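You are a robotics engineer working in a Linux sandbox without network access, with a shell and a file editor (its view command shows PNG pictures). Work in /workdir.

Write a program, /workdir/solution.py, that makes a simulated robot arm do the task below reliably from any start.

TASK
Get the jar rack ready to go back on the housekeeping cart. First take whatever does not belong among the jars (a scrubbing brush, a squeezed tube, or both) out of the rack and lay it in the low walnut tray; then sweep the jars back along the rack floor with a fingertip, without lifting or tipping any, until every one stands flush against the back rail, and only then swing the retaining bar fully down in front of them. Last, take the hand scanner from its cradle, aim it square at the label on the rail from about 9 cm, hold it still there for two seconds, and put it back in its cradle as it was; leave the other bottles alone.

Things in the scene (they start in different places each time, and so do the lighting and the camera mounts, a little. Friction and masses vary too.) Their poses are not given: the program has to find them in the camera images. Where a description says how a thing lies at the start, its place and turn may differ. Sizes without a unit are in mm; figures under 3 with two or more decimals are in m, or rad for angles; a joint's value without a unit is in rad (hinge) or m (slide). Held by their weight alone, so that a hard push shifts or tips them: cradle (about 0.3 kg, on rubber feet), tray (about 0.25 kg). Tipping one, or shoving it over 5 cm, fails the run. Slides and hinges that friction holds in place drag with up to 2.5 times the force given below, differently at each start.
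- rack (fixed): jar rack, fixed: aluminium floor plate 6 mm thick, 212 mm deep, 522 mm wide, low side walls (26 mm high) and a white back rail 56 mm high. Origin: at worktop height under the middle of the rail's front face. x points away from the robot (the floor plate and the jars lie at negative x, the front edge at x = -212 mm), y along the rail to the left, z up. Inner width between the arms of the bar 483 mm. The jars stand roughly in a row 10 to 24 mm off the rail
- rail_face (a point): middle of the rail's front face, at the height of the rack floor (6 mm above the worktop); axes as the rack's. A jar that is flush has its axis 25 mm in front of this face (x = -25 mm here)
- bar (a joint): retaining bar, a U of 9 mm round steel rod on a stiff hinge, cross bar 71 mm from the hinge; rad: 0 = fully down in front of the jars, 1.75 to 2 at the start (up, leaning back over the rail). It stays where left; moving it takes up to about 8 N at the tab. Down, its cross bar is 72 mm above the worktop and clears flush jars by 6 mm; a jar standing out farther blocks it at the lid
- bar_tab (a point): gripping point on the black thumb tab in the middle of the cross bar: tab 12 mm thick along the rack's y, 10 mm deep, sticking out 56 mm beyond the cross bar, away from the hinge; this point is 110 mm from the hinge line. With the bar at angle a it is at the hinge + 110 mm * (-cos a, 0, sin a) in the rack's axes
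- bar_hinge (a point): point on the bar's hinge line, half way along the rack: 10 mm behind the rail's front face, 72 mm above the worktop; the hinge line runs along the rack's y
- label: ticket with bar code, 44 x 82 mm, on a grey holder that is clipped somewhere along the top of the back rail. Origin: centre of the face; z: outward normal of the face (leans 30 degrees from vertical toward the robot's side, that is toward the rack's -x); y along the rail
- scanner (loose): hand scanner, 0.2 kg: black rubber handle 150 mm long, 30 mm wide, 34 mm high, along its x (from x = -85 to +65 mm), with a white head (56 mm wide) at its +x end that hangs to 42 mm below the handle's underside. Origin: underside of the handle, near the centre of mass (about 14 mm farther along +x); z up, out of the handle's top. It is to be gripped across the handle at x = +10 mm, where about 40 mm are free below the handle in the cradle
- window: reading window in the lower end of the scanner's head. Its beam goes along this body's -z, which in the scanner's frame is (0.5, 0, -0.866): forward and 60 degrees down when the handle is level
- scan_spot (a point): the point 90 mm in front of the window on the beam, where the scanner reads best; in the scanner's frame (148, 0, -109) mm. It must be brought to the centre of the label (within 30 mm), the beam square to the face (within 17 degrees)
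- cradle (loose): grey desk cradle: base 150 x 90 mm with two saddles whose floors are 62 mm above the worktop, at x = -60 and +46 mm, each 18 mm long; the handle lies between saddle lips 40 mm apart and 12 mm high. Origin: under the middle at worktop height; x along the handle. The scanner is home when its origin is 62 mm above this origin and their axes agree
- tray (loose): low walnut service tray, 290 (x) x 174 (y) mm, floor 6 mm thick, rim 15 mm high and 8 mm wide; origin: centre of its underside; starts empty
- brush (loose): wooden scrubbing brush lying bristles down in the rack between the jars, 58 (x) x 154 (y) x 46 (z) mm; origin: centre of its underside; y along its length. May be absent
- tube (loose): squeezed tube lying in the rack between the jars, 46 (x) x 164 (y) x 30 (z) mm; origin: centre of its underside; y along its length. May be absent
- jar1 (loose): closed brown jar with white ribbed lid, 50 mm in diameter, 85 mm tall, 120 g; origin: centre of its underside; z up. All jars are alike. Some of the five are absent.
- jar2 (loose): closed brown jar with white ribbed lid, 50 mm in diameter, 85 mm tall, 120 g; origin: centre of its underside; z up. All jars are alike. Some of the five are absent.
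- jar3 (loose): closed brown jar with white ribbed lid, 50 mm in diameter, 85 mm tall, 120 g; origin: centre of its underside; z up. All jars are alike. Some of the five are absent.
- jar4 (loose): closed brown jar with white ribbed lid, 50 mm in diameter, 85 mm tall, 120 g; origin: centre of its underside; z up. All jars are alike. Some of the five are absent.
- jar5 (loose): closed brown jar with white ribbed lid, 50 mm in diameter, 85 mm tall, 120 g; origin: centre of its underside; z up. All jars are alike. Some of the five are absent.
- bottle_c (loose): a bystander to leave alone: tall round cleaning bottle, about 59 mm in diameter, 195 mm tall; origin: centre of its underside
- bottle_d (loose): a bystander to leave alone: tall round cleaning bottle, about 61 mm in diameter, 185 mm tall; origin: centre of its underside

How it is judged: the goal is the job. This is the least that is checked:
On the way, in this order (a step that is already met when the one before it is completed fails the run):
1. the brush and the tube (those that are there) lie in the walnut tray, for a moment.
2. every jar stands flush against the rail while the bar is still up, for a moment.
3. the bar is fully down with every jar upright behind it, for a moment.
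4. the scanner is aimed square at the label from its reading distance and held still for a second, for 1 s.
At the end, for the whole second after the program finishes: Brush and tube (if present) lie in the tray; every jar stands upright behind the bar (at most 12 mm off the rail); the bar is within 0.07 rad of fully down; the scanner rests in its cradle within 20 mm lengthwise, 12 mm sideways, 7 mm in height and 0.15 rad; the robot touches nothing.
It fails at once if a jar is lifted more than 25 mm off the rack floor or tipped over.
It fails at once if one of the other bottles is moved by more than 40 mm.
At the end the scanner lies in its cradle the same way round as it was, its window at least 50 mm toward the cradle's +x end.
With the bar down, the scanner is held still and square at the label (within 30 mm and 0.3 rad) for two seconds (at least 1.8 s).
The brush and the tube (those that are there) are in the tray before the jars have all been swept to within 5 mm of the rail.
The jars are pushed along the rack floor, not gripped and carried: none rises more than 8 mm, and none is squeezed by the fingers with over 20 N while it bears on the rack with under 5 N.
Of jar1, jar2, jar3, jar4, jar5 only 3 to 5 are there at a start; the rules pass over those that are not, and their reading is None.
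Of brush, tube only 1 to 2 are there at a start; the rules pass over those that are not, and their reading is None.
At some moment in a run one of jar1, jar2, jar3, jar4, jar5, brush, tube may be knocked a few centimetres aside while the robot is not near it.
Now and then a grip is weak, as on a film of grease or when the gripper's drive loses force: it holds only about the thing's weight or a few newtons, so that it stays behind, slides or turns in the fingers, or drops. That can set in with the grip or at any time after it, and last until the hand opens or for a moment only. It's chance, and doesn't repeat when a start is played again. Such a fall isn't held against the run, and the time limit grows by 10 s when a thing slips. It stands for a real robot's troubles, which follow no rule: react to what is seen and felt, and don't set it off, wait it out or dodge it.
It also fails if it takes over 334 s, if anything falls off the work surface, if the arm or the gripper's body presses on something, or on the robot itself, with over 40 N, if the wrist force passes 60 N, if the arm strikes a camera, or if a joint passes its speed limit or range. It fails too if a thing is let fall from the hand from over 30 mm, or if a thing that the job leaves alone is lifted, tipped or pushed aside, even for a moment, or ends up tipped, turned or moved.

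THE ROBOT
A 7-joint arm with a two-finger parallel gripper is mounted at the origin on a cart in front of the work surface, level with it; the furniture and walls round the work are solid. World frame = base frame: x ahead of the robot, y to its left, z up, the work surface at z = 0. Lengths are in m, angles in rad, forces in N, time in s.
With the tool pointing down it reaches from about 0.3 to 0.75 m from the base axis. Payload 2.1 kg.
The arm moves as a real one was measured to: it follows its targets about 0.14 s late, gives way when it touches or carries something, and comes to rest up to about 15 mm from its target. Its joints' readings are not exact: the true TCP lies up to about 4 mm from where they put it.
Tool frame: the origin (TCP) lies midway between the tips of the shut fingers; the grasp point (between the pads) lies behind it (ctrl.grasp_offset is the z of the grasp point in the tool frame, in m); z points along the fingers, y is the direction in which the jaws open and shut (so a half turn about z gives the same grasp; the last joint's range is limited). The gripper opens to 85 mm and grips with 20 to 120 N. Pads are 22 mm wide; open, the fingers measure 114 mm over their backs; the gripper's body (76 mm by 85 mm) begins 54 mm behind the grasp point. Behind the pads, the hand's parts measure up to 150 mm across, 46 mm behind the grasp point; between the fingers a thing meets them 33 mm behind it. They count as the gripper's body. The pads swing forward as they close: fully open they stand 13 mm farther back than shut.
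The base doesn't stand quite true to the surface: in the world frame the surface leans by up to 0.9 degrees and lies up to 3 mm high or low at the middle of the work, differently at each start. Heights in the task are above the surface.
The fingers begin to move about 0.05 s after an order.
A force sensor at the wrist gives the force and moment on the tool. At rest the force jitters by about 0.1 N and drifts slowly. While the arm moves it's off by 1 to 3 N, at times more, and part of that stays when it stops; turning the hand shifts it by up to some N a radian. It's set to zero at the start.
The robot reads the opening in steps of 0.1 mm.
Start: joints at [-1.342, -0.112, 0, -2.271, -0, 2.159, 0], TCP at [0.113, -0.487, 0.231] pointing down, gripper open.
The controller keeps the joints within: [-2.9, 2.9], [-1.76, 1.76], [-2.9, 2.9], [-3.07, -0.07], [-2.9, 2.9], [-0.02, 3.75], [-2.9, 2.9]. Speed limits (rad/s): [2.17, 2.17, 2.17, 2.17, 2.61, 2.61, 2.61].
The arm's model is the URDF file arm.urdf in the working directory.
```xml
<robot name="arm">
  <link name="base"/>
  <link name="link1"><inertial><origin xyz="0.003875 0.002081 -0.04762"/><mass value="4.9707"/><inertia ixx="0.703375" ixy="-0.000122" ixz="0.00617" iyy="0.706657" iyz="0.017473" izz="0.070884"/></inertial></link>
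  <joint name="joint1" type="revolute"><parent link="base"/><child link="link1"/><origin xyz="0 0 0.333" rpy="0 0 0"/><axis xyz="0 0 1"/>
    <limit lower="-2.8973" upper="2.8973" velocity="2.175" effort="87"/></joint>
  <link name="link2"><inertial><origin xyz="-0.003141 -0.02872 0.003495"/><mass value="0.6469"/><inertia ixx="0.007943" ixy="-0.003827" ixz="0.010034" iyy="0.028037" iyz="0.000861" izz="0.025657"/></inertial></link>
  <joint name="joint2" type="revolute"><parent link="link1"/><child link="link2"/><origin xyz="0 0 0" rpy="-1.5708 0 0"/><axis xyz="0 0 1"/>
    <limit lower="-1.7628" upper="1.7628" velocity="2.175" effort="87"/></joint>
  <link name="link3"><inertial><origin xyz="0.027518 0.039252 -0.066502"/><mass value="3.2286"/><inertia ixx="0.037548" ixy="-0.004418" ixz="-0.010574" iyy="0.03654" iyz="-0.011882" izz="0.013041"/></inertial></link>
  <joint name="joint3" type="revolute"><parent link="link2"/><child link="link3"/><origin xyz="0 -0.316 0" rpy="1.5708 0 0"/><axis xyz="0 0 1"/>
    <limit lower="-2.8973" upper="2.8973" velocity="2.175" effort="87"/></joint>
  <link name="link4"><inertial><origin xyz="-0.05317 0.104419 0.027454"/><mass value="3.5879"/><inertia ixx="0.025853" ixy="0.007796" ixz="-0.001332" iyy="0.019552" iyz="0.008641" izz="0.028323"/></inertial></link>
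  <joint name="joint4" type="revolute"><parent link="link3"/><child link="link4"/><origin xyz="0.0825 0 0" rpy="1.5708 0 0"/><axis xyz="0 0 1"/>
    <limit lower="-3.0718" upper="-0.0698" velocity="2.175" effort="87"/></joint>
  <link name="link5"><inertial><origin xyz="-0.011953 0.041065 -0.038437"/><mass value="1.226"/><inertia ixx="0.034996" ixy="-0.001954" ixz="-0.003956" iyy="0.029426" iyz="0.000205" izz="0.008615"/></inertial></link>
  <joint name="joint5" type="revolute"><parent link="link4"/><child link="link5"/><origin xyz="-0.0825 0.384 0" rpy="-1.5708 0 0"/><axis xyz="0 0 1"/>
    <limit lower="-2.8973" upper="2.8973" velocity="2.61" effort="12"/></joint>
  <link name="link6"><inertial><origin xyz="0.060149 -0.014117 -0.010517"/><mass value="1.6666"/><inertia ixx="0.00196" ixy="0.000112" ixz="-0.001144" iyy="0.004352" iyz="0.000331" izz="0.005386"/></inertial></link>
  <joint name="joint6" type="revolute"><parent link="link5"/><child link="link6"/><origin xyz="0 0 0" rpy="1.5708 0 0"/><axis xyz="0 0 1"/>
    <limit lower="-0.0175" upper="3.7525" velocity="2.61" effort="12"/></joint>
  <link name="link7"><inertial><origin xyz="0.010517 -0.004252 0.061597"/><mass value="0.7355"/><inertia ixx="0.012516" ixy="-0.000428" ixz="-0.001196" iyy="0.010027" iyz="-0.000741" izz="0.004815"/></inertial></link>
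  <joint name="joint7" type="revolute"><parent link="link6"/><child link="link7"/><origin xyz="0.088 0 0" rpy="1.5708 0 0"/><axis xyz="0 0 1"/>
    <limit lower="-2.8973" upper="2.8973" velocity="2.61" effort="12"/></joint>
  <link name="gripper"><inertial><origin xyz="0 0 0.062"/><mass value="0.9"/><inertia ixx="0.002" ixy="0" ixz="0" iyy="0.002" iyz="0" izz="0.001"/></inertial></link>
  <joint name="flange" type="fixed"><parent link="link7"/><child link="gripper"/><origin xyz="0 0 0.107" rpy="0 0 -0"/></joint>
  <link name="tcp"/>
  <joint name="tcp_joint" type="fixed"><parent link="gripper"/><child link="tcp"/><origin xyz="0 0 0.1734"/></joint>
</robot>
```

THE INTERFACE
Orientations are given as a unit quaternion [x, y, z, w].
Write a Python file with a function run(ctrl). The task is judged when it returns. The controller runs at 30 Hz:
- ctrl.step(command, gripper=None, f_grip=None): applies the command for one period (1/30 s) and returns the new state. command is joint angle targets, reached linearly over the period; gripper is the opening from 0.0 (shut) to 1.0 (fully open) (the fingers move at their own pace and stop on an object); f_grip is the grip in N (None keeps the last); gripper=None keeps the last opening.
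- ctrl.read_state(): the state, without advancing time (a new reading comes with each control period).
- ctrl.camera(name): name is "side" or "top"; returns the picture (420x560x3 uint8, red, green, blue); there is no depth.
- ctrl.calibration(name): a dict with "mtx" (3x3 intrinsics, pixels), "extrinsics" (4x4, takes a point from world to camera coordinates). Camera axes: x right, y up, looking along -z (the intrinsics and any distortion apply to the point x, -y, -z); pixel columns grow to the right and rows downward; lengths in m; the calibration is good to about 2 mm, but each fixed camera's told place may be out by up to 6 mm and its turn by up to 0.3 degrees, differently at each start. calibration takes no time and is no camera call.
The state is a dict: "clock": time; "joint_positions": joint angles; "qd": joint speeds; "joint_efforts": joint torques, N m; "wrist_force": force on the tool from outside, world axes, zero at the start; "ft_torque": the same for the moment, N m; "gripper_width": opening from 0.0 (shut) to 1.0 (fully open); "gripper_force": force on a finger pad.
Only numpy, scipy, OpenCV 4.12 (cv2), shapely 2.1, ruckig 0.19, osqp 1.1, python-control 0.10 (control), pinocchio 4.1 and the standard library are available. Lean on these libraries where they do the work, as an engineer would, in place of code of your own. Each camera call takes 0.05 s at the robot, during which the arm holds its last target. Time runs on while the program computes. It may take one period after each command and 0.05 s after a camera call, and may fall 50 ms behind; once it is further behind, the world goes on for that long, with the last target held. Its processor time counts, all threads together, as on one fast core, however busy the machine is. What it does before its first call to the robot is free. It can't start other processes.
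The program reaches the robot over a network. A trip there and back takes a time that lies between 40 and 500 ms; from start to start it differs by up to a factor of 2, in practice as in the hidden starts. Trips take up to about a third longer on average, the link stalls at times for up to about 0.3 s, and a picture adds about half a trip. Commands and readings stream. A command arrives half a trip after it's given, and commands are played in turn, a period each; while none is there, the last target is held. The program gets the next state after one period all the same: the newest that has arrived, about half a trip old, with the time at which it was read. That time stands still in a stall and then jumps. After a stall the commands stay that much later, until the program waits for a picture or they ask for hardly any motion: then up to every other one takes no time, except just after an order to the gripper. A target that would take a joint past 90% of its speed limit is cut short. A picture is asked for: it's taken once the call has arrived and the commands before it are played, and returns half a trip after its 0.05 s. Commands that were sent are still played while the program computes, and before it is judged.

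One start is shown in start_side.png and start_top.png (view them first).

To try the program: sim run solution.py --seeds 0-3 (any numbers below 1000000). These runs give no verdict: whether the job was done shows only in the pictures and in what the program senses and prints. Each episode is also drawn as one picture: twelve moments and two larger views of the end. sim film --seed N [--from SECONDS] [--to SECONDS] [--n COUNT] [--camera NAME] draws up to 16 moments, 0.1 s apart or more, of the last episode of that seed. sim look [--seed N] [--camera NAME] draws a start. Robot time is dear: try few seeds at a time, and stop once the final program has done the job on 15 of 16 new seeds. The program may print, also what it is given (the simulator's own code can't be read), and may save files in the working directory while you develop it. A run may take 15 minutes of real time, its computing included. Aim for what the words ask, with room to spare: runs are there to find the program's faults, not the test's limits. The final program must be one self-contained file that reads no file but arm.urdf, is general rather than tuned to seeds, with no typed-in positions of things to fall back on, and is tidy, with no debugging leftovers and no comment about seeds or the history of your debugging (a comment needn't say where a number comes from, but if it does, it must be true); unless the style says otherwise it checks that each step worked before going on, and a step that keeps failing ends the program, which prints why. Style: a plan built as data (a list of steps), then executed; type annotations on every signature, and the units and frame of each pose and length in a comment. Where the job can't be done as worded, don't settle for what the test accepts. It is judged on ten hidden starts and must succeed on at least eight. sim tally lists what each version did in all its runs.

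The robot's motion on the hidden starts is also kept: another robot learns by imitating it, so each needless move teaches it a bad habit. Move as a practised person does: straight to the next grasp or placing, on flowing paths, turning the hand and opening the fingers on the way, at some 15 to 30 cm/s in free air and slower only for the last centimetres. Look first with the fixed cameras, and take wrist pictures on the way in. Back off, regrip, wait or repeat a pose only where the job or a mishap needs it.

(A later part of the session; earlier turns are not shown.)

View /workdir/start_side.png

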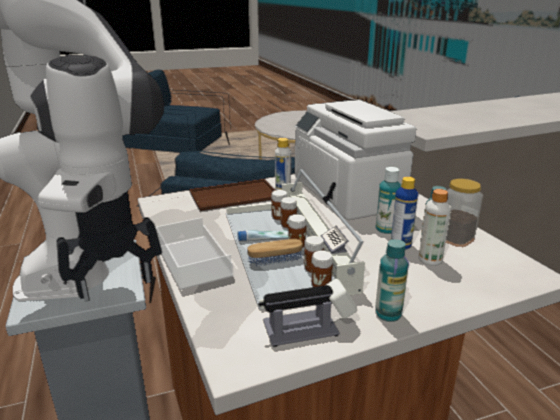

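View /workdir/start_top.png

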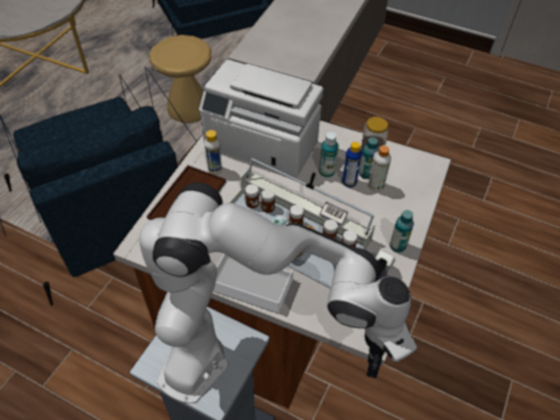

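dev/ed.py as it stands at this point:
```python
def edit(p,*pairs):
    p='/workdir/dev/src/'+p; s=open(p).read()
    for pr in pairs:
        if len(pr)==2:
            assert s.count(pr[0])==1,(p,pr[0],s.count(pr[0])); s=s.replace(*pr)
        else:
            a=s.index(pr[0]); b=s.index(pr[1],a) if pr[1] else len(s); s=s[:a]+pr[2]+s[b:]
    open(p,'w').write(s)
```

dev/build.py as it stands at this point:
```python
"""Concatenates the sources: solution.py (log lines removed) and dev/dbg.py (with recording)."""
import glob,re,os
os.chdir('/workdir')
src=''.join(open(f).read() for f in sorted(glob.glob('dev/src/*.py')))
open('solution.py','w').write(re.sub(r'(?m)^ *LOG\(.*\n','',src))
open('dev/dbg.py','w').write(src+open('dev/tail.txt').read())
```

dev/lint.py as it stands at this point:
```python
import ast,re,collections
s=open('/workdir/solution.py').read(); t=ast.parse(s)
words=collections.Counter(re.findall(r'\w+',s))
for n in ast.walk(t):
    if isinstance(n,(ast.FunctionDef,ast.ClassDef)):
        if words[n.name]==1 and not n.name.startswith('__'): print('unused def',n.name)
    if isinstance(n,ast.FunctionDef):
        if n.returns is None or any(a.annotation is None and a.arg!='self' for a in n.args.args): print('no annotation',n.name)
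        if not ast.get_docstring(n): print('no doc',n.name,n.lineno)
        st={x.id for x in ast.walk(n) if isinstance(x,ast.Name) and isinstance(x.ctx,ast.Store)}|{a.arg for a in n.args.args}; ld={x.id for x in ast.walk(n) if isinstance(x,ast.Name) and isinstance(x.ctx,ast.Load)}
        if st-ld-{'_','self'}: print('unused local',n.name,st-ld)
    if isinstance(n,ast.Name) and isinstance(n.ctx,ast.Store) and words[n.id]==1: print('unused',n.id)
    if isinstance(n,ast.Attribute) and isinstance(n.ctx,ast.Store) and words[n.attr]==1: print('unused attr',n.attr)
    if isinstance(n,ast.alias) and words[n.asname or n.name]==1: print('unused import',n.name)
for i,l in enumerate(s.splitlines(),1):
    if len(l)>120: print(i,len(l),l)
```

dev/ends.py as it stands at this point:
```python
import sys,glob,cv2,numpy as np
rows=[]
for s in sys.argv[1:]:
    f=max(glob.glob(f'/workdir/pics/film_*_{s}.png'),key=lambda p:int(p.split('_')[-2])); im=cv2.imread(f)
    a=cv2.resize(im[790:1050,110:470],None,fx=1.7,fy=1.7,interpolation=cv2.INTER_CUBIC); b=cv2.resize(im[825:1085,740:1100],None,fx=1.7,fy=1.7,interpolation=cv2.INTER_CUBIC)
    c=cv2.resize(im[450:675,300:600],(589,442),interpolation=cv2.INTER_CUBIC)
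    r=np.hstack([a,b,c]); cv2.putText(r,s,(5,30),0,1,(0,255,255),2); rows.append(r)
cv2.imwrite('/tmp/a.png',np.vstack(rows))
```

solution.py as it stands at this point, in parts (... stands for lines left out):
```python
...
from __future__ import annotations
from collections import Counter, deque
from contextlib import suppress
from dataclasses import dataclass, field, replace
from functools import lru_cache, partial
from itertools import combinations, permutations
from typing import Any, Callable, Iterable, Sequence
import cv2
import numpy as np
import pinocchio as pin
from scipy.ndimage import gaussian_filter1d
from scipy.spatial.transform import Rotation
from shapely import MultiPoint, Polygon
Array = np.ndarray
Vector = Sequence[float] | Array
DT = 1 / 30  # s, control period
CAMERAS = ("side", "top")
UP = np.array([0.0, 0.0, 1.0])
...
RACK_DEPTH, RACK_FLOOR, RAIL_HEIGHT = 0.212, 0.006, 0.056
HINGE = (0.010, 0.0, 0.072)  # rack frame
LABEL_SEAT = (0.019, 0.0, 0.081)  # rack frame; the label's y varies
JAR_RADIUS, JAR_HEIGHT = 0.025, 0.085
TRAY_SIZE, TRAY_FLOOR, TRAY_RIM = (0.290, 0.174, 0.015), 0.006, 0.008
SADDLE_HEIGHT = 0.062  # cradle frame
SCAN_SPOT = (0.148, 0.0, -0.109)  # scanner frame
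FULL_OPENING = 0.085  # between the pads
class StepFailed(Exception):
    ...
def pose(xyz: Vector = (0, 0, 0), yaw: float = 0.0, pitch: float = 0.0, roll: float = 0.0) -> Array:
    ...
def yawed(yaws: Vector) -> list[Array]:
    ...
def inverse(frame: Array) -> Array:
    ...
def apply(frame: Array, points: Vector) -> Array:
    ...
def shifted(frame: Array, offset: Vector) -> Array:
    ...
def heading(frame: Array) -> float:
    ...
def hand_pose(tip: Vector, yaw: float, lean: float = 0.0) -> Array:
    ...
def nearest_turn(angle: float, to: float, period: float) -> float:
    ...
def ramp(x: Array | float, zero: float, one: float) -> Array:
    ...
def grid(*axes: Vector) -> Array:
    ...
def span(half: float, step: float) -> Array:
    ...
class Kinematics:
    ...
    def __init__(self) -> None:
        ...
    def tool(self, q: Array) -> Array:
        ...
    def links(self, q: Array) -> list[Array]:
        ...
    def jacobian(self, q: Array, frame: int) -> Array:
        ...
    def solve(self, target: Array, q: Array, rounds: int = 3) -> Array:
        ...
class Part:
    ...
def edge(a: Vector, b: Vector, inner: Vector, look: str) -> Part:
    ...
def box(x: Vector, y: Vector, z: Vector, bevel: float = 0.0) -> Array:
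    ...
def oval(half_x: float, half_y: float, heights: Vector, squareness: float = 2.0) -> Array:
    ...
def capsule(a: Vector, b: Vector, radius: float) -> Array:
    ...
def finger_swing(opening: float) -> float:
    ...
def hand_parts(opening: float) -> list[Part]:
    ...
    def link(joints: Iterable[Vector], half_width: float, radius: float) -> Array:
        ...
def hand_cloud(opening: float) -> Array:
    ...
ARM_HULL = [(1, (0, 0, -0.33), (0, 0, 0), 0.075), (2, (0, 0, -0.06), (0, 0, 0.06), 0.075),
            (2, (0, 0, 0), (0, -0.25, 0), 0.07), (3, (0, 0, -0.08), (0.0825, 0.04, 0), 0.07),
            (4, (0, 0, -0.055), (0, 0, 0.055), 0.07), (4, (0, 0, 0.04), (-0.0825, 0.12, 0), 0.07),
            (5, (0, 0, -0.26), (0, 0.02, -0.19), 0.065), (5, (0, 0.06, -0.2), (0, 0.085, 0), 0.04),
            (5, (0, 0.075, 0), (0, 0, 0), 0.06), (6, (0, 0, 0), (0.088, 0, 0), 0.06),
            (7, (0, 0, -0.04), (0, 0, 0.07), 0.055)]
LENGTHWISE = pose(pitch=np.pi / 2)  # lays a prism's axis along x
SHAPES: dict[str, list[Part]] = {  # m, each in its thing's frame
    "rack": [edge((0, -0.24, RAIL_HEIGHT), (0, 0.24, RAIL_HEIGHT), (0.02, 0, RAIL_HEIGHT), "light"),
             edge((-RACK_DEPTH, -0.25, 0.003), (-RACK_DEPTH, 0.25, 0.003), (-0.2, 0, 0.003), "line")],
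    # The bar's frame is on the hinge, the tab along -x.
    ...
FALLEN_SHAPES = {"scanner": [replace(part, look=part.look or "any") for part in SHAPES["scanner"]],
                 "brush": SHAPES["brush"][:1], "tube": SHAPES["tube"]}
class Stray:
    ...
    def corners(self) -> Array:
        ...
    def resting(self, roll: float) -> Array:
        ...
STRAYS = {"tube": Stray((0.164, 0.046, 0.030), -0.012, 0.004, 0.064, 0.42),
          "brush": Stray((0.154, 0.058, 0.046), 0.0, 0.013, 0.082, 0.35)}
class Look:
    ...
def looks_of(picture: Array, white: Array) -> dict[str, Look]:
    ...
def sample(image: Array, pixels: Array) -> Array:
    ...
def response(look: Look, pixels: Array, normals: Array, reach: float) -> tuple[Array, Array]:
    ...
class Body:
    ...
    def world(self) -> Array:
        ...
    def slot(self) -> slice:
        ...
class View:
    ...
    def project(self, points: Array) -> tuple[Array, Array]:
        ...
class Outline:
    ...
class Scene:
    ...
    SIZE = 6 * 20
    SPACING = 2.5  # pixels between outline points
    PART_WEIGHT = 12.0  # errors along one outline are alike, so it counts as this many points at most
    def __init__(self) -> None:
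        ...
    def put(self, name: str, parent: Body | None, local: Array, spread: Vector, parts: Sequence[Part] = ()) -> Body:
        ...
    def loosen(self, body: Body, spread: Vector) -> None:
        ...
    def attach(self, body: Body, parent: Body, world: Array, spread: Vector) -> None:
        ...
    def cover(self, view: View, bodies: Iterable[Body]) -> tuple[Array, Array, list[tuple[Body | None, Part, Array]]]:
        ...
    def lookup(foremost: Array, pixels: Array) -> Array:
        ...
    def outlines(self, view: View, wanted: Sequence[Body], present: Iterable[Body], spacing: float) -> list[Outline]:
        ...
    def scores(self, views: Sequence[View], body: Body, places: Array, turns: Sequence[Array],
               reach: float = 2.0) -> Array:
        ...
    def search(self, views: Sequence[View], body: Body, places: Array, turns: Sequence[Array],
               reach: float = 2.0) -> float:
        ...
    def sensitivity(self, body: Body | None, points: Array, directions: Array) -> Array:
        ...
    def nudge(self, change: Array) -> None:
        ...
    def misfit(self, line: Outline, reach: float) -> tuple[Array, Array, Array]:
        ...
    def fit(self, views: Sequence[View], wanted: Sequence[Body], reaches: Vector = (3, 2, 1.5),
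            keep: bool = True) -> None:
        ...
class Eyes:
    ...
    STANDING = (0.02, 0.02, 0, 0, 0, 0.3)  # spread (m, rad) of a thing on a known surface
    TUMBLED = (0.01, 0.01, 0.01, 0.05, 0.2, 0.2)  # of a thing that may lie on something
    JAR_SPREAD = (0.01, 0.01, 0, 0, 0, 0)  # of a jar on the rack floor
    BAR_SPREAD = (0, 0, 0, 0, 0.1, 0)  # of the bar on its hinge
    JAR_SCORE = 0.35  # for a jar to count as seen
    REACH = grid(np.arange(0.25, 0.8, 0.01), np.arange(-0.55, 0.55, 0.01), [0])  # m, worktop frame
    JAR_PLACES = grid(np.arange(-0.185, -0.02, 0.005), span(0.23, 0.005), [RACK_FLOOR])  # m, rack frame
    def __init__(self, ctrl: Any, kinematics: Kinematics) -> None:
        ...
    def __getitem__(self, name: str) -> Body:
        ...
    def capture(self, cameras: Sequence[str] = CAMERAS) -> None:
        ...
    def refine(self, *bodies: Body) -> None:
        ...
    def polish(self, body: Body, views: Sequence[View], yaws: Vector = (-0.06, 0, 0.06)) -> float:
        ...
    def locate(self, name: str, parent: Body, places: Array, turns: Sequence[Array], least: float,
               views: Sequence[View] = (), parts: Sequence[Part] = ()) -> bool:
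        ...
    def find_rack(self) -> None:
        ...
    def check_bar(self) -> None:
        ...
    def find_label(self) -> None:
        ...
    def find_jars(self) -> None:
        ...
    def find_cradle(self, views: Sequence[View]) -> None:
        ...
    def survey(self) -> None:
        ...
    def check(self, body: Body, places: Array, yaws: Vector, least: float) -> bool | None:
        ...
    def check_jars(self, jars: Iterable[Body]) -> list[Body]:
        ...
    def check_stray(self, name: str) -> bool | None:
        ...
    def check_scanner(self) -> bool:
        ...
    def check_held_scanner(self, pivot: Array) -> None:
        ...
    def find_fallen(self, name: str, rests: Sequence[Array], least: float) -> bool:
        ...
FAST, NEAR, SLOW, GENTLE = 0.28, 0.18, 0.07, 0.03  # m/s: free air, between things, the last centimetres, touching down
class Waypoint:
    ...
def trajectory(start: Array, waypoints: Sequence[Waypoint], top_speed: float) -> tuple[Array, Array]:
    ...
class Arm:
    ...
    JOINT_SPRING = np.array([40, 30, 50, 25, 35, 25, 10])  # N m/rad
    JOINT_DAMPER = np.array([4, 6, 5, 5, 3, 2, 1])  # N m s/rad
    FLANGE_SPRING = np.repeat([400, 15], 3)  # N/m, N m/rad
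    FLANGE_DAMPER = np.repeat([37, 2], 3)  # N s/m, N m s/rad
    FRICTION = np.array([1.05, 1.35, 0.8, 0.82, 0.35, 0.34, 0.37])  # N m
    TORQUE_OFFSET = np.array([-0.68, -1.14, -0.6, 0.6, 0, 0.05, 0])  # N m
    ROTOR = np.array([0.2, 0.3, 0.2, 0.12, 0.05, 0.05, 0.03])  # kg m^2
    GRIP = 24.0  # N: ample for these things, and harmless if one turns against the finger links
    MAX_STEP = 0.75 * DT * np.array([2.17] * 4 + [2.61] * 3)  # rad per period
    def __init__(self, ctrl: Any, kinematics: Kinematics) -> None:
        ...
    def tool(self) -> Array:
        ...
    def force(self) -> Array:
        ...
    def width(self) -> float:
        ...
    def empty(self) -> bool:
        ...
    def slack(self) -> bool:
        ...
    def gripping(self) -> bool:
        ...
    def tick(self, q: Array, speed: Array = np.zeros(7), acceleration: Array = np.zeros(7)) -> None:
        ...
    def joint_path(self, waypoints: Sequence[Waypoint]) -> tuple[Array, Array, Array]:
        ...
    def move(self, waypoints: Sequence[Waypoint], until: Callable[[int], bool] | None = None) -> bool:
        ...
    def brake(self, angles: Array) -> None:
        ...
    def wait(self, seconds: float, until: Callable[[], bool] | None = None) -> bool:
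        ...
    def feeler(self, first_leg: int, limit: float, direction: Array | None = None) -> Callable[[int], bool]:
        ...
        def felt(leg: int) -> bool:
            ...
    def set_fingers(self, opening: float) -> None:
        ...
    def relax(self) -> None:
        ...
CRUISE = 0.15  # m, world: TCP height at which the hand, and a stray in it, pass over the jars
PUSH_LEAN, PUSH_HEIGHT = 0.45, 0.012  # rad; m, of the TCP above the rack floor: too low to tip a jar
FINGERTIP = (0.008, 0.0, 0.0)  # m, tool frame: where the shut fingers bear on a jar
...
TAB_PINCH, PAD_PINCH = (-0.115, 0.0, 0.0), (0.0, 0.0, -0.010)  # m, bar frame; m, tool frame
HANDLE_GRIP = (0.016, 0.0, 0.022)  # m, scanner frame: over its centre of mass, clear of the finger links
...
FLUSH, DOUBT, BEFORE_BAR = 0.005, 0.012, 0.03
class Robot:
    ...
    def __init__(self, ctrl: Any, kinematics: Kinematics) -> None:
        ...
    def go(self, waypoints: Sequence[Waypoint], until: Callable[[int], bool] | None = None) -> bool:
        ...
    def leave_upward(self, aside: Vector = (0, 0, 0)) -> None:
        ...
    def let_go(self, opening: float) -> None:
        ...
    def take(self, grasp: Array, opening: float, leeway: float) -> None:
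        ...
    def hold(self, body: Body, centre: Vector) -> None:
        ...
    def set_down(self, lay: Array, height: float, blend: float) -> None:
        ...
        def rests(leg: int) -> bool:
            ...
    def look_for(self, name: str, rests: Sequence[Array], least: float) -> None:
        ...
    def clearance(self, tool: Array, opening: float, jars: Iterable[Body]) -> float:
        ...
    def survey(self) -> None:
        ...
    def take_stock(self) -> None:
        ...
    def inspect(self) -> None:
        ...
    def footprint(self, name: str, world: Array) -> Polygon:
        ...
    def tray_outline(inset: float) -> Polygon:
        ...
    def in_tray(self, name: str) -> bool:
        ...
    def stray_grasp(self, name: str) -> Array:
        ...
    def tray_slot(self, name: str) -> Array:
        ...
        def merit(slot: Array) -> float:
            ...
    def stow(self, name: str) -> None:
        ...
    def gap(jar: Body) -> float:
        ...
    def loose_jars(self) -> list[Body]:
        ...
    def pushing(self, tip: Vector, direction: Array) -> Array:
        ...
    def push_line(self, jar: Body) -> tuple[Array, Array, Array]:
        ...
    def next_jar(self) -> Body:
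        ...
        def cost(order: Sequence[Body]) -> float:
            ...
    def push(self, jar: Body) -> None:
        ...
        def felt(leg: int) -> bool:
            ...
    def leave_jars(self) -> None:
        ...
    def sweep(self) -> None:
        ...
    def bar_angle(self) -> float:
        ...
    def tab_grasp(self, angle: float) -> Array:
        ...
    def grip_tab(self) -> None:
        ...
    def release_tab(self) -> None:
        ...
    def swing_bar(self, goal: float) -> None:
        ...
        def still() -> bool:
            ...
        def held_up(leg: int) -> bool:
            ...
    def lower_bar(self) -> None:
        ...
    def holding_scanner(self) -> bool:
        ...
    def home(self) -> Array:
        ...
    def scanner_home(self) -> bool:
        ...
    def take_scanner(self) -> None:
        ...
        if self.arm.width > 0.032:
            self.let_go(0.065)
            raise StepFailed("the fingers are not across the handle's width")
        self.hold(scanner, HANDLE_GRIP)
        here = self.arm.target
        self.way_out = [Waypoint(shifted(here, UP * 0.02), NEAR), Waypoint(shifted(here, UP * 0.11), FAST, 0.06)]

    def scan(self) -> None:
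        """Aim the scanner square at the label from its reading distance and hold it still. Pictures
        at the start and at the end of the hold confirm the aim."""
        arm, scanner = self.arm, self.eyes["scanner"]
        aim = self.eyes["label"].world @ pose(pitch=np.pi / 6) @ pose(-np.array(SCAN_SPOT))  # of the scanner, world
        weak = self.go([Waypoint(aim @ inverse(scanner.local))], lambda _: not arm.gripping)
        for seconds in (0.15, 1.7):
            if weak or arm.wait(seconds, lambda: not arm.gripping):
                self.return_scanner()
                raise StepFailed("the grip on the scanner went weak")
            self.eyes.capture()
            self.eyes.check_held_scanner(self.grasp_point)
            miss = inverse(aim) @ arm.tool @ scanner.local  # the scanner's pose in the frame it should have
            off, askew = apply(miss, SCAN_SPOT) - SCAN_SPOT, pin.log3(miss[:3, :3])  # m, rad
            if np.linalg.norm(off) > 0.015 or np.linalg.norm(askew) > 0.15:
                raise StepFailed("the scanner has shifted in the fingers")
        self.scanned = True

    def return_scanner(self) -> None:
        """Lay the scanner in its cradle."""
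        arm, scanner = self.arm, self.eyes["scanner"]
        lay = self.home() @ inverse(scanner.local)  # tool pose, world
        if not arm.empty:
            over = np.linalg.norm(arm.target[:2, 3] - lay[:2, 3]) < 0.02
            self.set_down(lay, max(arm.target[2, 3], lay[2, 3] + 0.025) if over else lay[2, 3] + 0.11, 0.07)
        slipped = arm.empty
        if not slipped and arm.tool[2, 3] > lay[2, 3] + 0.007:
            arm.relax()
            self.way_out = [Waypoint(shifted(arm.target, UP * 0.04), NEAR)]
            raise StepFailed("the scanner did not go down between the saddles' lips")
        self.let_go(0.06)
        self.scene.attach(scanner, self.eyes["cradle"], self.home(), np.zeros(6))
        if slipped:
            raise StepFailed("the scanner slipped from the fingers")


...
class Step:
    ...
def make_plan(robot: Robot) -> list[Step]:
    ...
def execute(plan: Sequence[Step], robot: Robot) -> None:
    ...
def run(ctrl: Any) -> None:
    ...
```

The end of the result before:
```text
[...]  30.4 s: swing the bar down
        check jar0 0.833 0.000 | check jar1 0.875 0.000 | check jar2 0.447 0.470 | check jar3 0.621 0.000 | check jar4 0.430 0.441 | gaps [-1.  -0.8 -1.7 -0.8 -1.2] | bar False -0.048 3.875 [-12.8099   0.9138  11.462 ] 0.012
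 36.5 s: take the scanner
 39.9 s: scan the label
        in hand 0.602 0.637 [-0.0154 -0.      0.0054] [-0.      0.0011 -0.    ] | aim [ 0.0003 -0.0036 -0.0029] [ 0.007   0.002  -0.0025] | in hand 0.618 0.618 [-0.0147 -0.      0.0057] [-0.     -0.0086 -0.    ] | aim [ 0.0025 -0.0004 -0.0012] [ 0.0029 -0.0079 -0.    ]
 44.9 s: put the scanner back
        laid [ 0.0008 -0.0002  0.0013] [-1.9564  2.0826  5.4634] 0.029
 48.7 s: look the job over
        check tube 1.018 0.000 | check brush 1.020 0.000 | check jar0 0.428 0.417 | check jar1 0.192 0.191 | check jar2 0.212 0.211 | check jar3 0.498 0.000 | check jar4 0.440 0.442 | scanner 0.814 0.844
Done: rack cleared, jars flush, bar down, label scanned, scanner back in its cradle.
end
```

```bash
cd /workdir/dev; python - <<'E'
from ed import edit
edit('f_skills.py',
("    def scan(self)","    def return_scanner",
'''    def aimed(self, aim: Array) -> bool:
        """Look whether the held scanner has the pose `aim` (world)."""
        self.eyes.capture()
        self.eyes.check_held_scanner(self.grasp_point)
        miss = inverse(aim) @ self.arm.tool @ self.eyes["scanner"].local  # its pose in the frame it should have
        off, askew = apply(miss, SCAN_SPOT) - SCAN_SPOT, pin.log3(miss[:3, :3])  # m, rad
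        LOG('aim', off, askew)
        return bool(np.linalg.norm(off) < 0.015 and np.linalg.norm(askew) < 0.15)

    def scan(self) -> None:
        """Aim the scanner square at the label from its reading distance and hold it still. Pictures
        at the start and at the end of the hold confirm the aim; if it slips, it is put down for a new grip."""
        arm = self.arm
        aim = self.eyes["label"].world @ pose(pitch=np.pi / 6) @ pose(-np.array(SCAN_SPOT))  # of the scanner, world
        weak = self.go([Waypoint(aim @ inverse(self.eyes["scanner"].local))], lambda _: not arm.gripping)
        for seconds in (0.15, 1.85):
            if weak or arm.wait(seconds, lambda: not arm.gripping) or not self.aimed(aim):
                self.return_scanner()
                raise StepFailed("the scanner did not sit firmly in the fingers")
        self.scanned = True

'''))
E
cd ..; python dev/build.py; python dev/lint.py | grep -v 'no doc'; md5sum solution.py;  sim run solution.py --seeds 200-203 | sed 's/(forces.*limit)//' | grep -v ' s: \(find\|look the\|put the\)\|drawn'; python dev/ends.py 200 201 202 203
```

View /tmp/a.png

```text
unused def run
unused import annotations
3b9e6d9a4879625ec9314c731c53624a  solution.py
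seed 200: ran (38.43 s, 1.66 s of it while the program computed)
  peaks : {'wrist_N': 20.29, 'joint_speed': 0.48}
  printed:
      0.0 s: lay the brush in the tray
      9.4 s: sweep the jars to the rail
     18.8 s: swing the bar down
     24.8 s: take the scanner
     28.3 s: scan the label
    Done: rack cleared, jars flush, bar down, label scanned, scanner back in its cradle.
seed 201: ran (39.79 s, 1.66 s of it while the program computed)
  peaks : {'wrist_N': 25.07, 'joint_speed': 0.5}
  printed:
      0.0 s: lay the brush in the tray
      9.6 s: sweep the jars to the rail
     18.1 s: swing the bar down
     24.9 s: take the scanner
     28.6 s: scan the label
    Done: rack cleared, jars flush, bar down, label scanned, scanner back in its cradle.
seed 202: ran (60.63 s, 2.56 s of it while the program computed)
  peaks : {'wrist_N': 19.89, 'joint_speed': 0.44}
  printed:
      0.0 s: lay the tube in the tray
      9.2 s: lay the brush in the tray
     14.9 s: failed: the brush slipped from the fingers
     15.2 s: lay the brush in the tray
     21.2 s: sweep the jars to the rail
     33.7 s: swing the bar down
     36.8 s: sweep the jars to the rail
     39.8 s: failed: the rail was not felt behind the jar where it should be
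     40.9 s: swing the bar down
     46.5 s: take the scanner
     50.0 s: scan the label
    Done: rack cleared, jars flush, bar down, label scanned, scanner back in its cradle.
seed 203: ran (48.45 s, 1.72 s of it while the program computed)
  peaks : {'wrist_N': 20.59, 'joint_speed': 0.46}
  printed:
      0.0 s: lay the tube in the tray
      9.9 s: lay the brush in the tray
     18.2 s: sweep the jars to the rail
     28.0 s: swing the bar down
     33.9 s: take the scanner
     37.0 s: scan the label
    Done: rack cleared, jars flush, bar down, label scanned, scanner back in its cradle.
4 run
```

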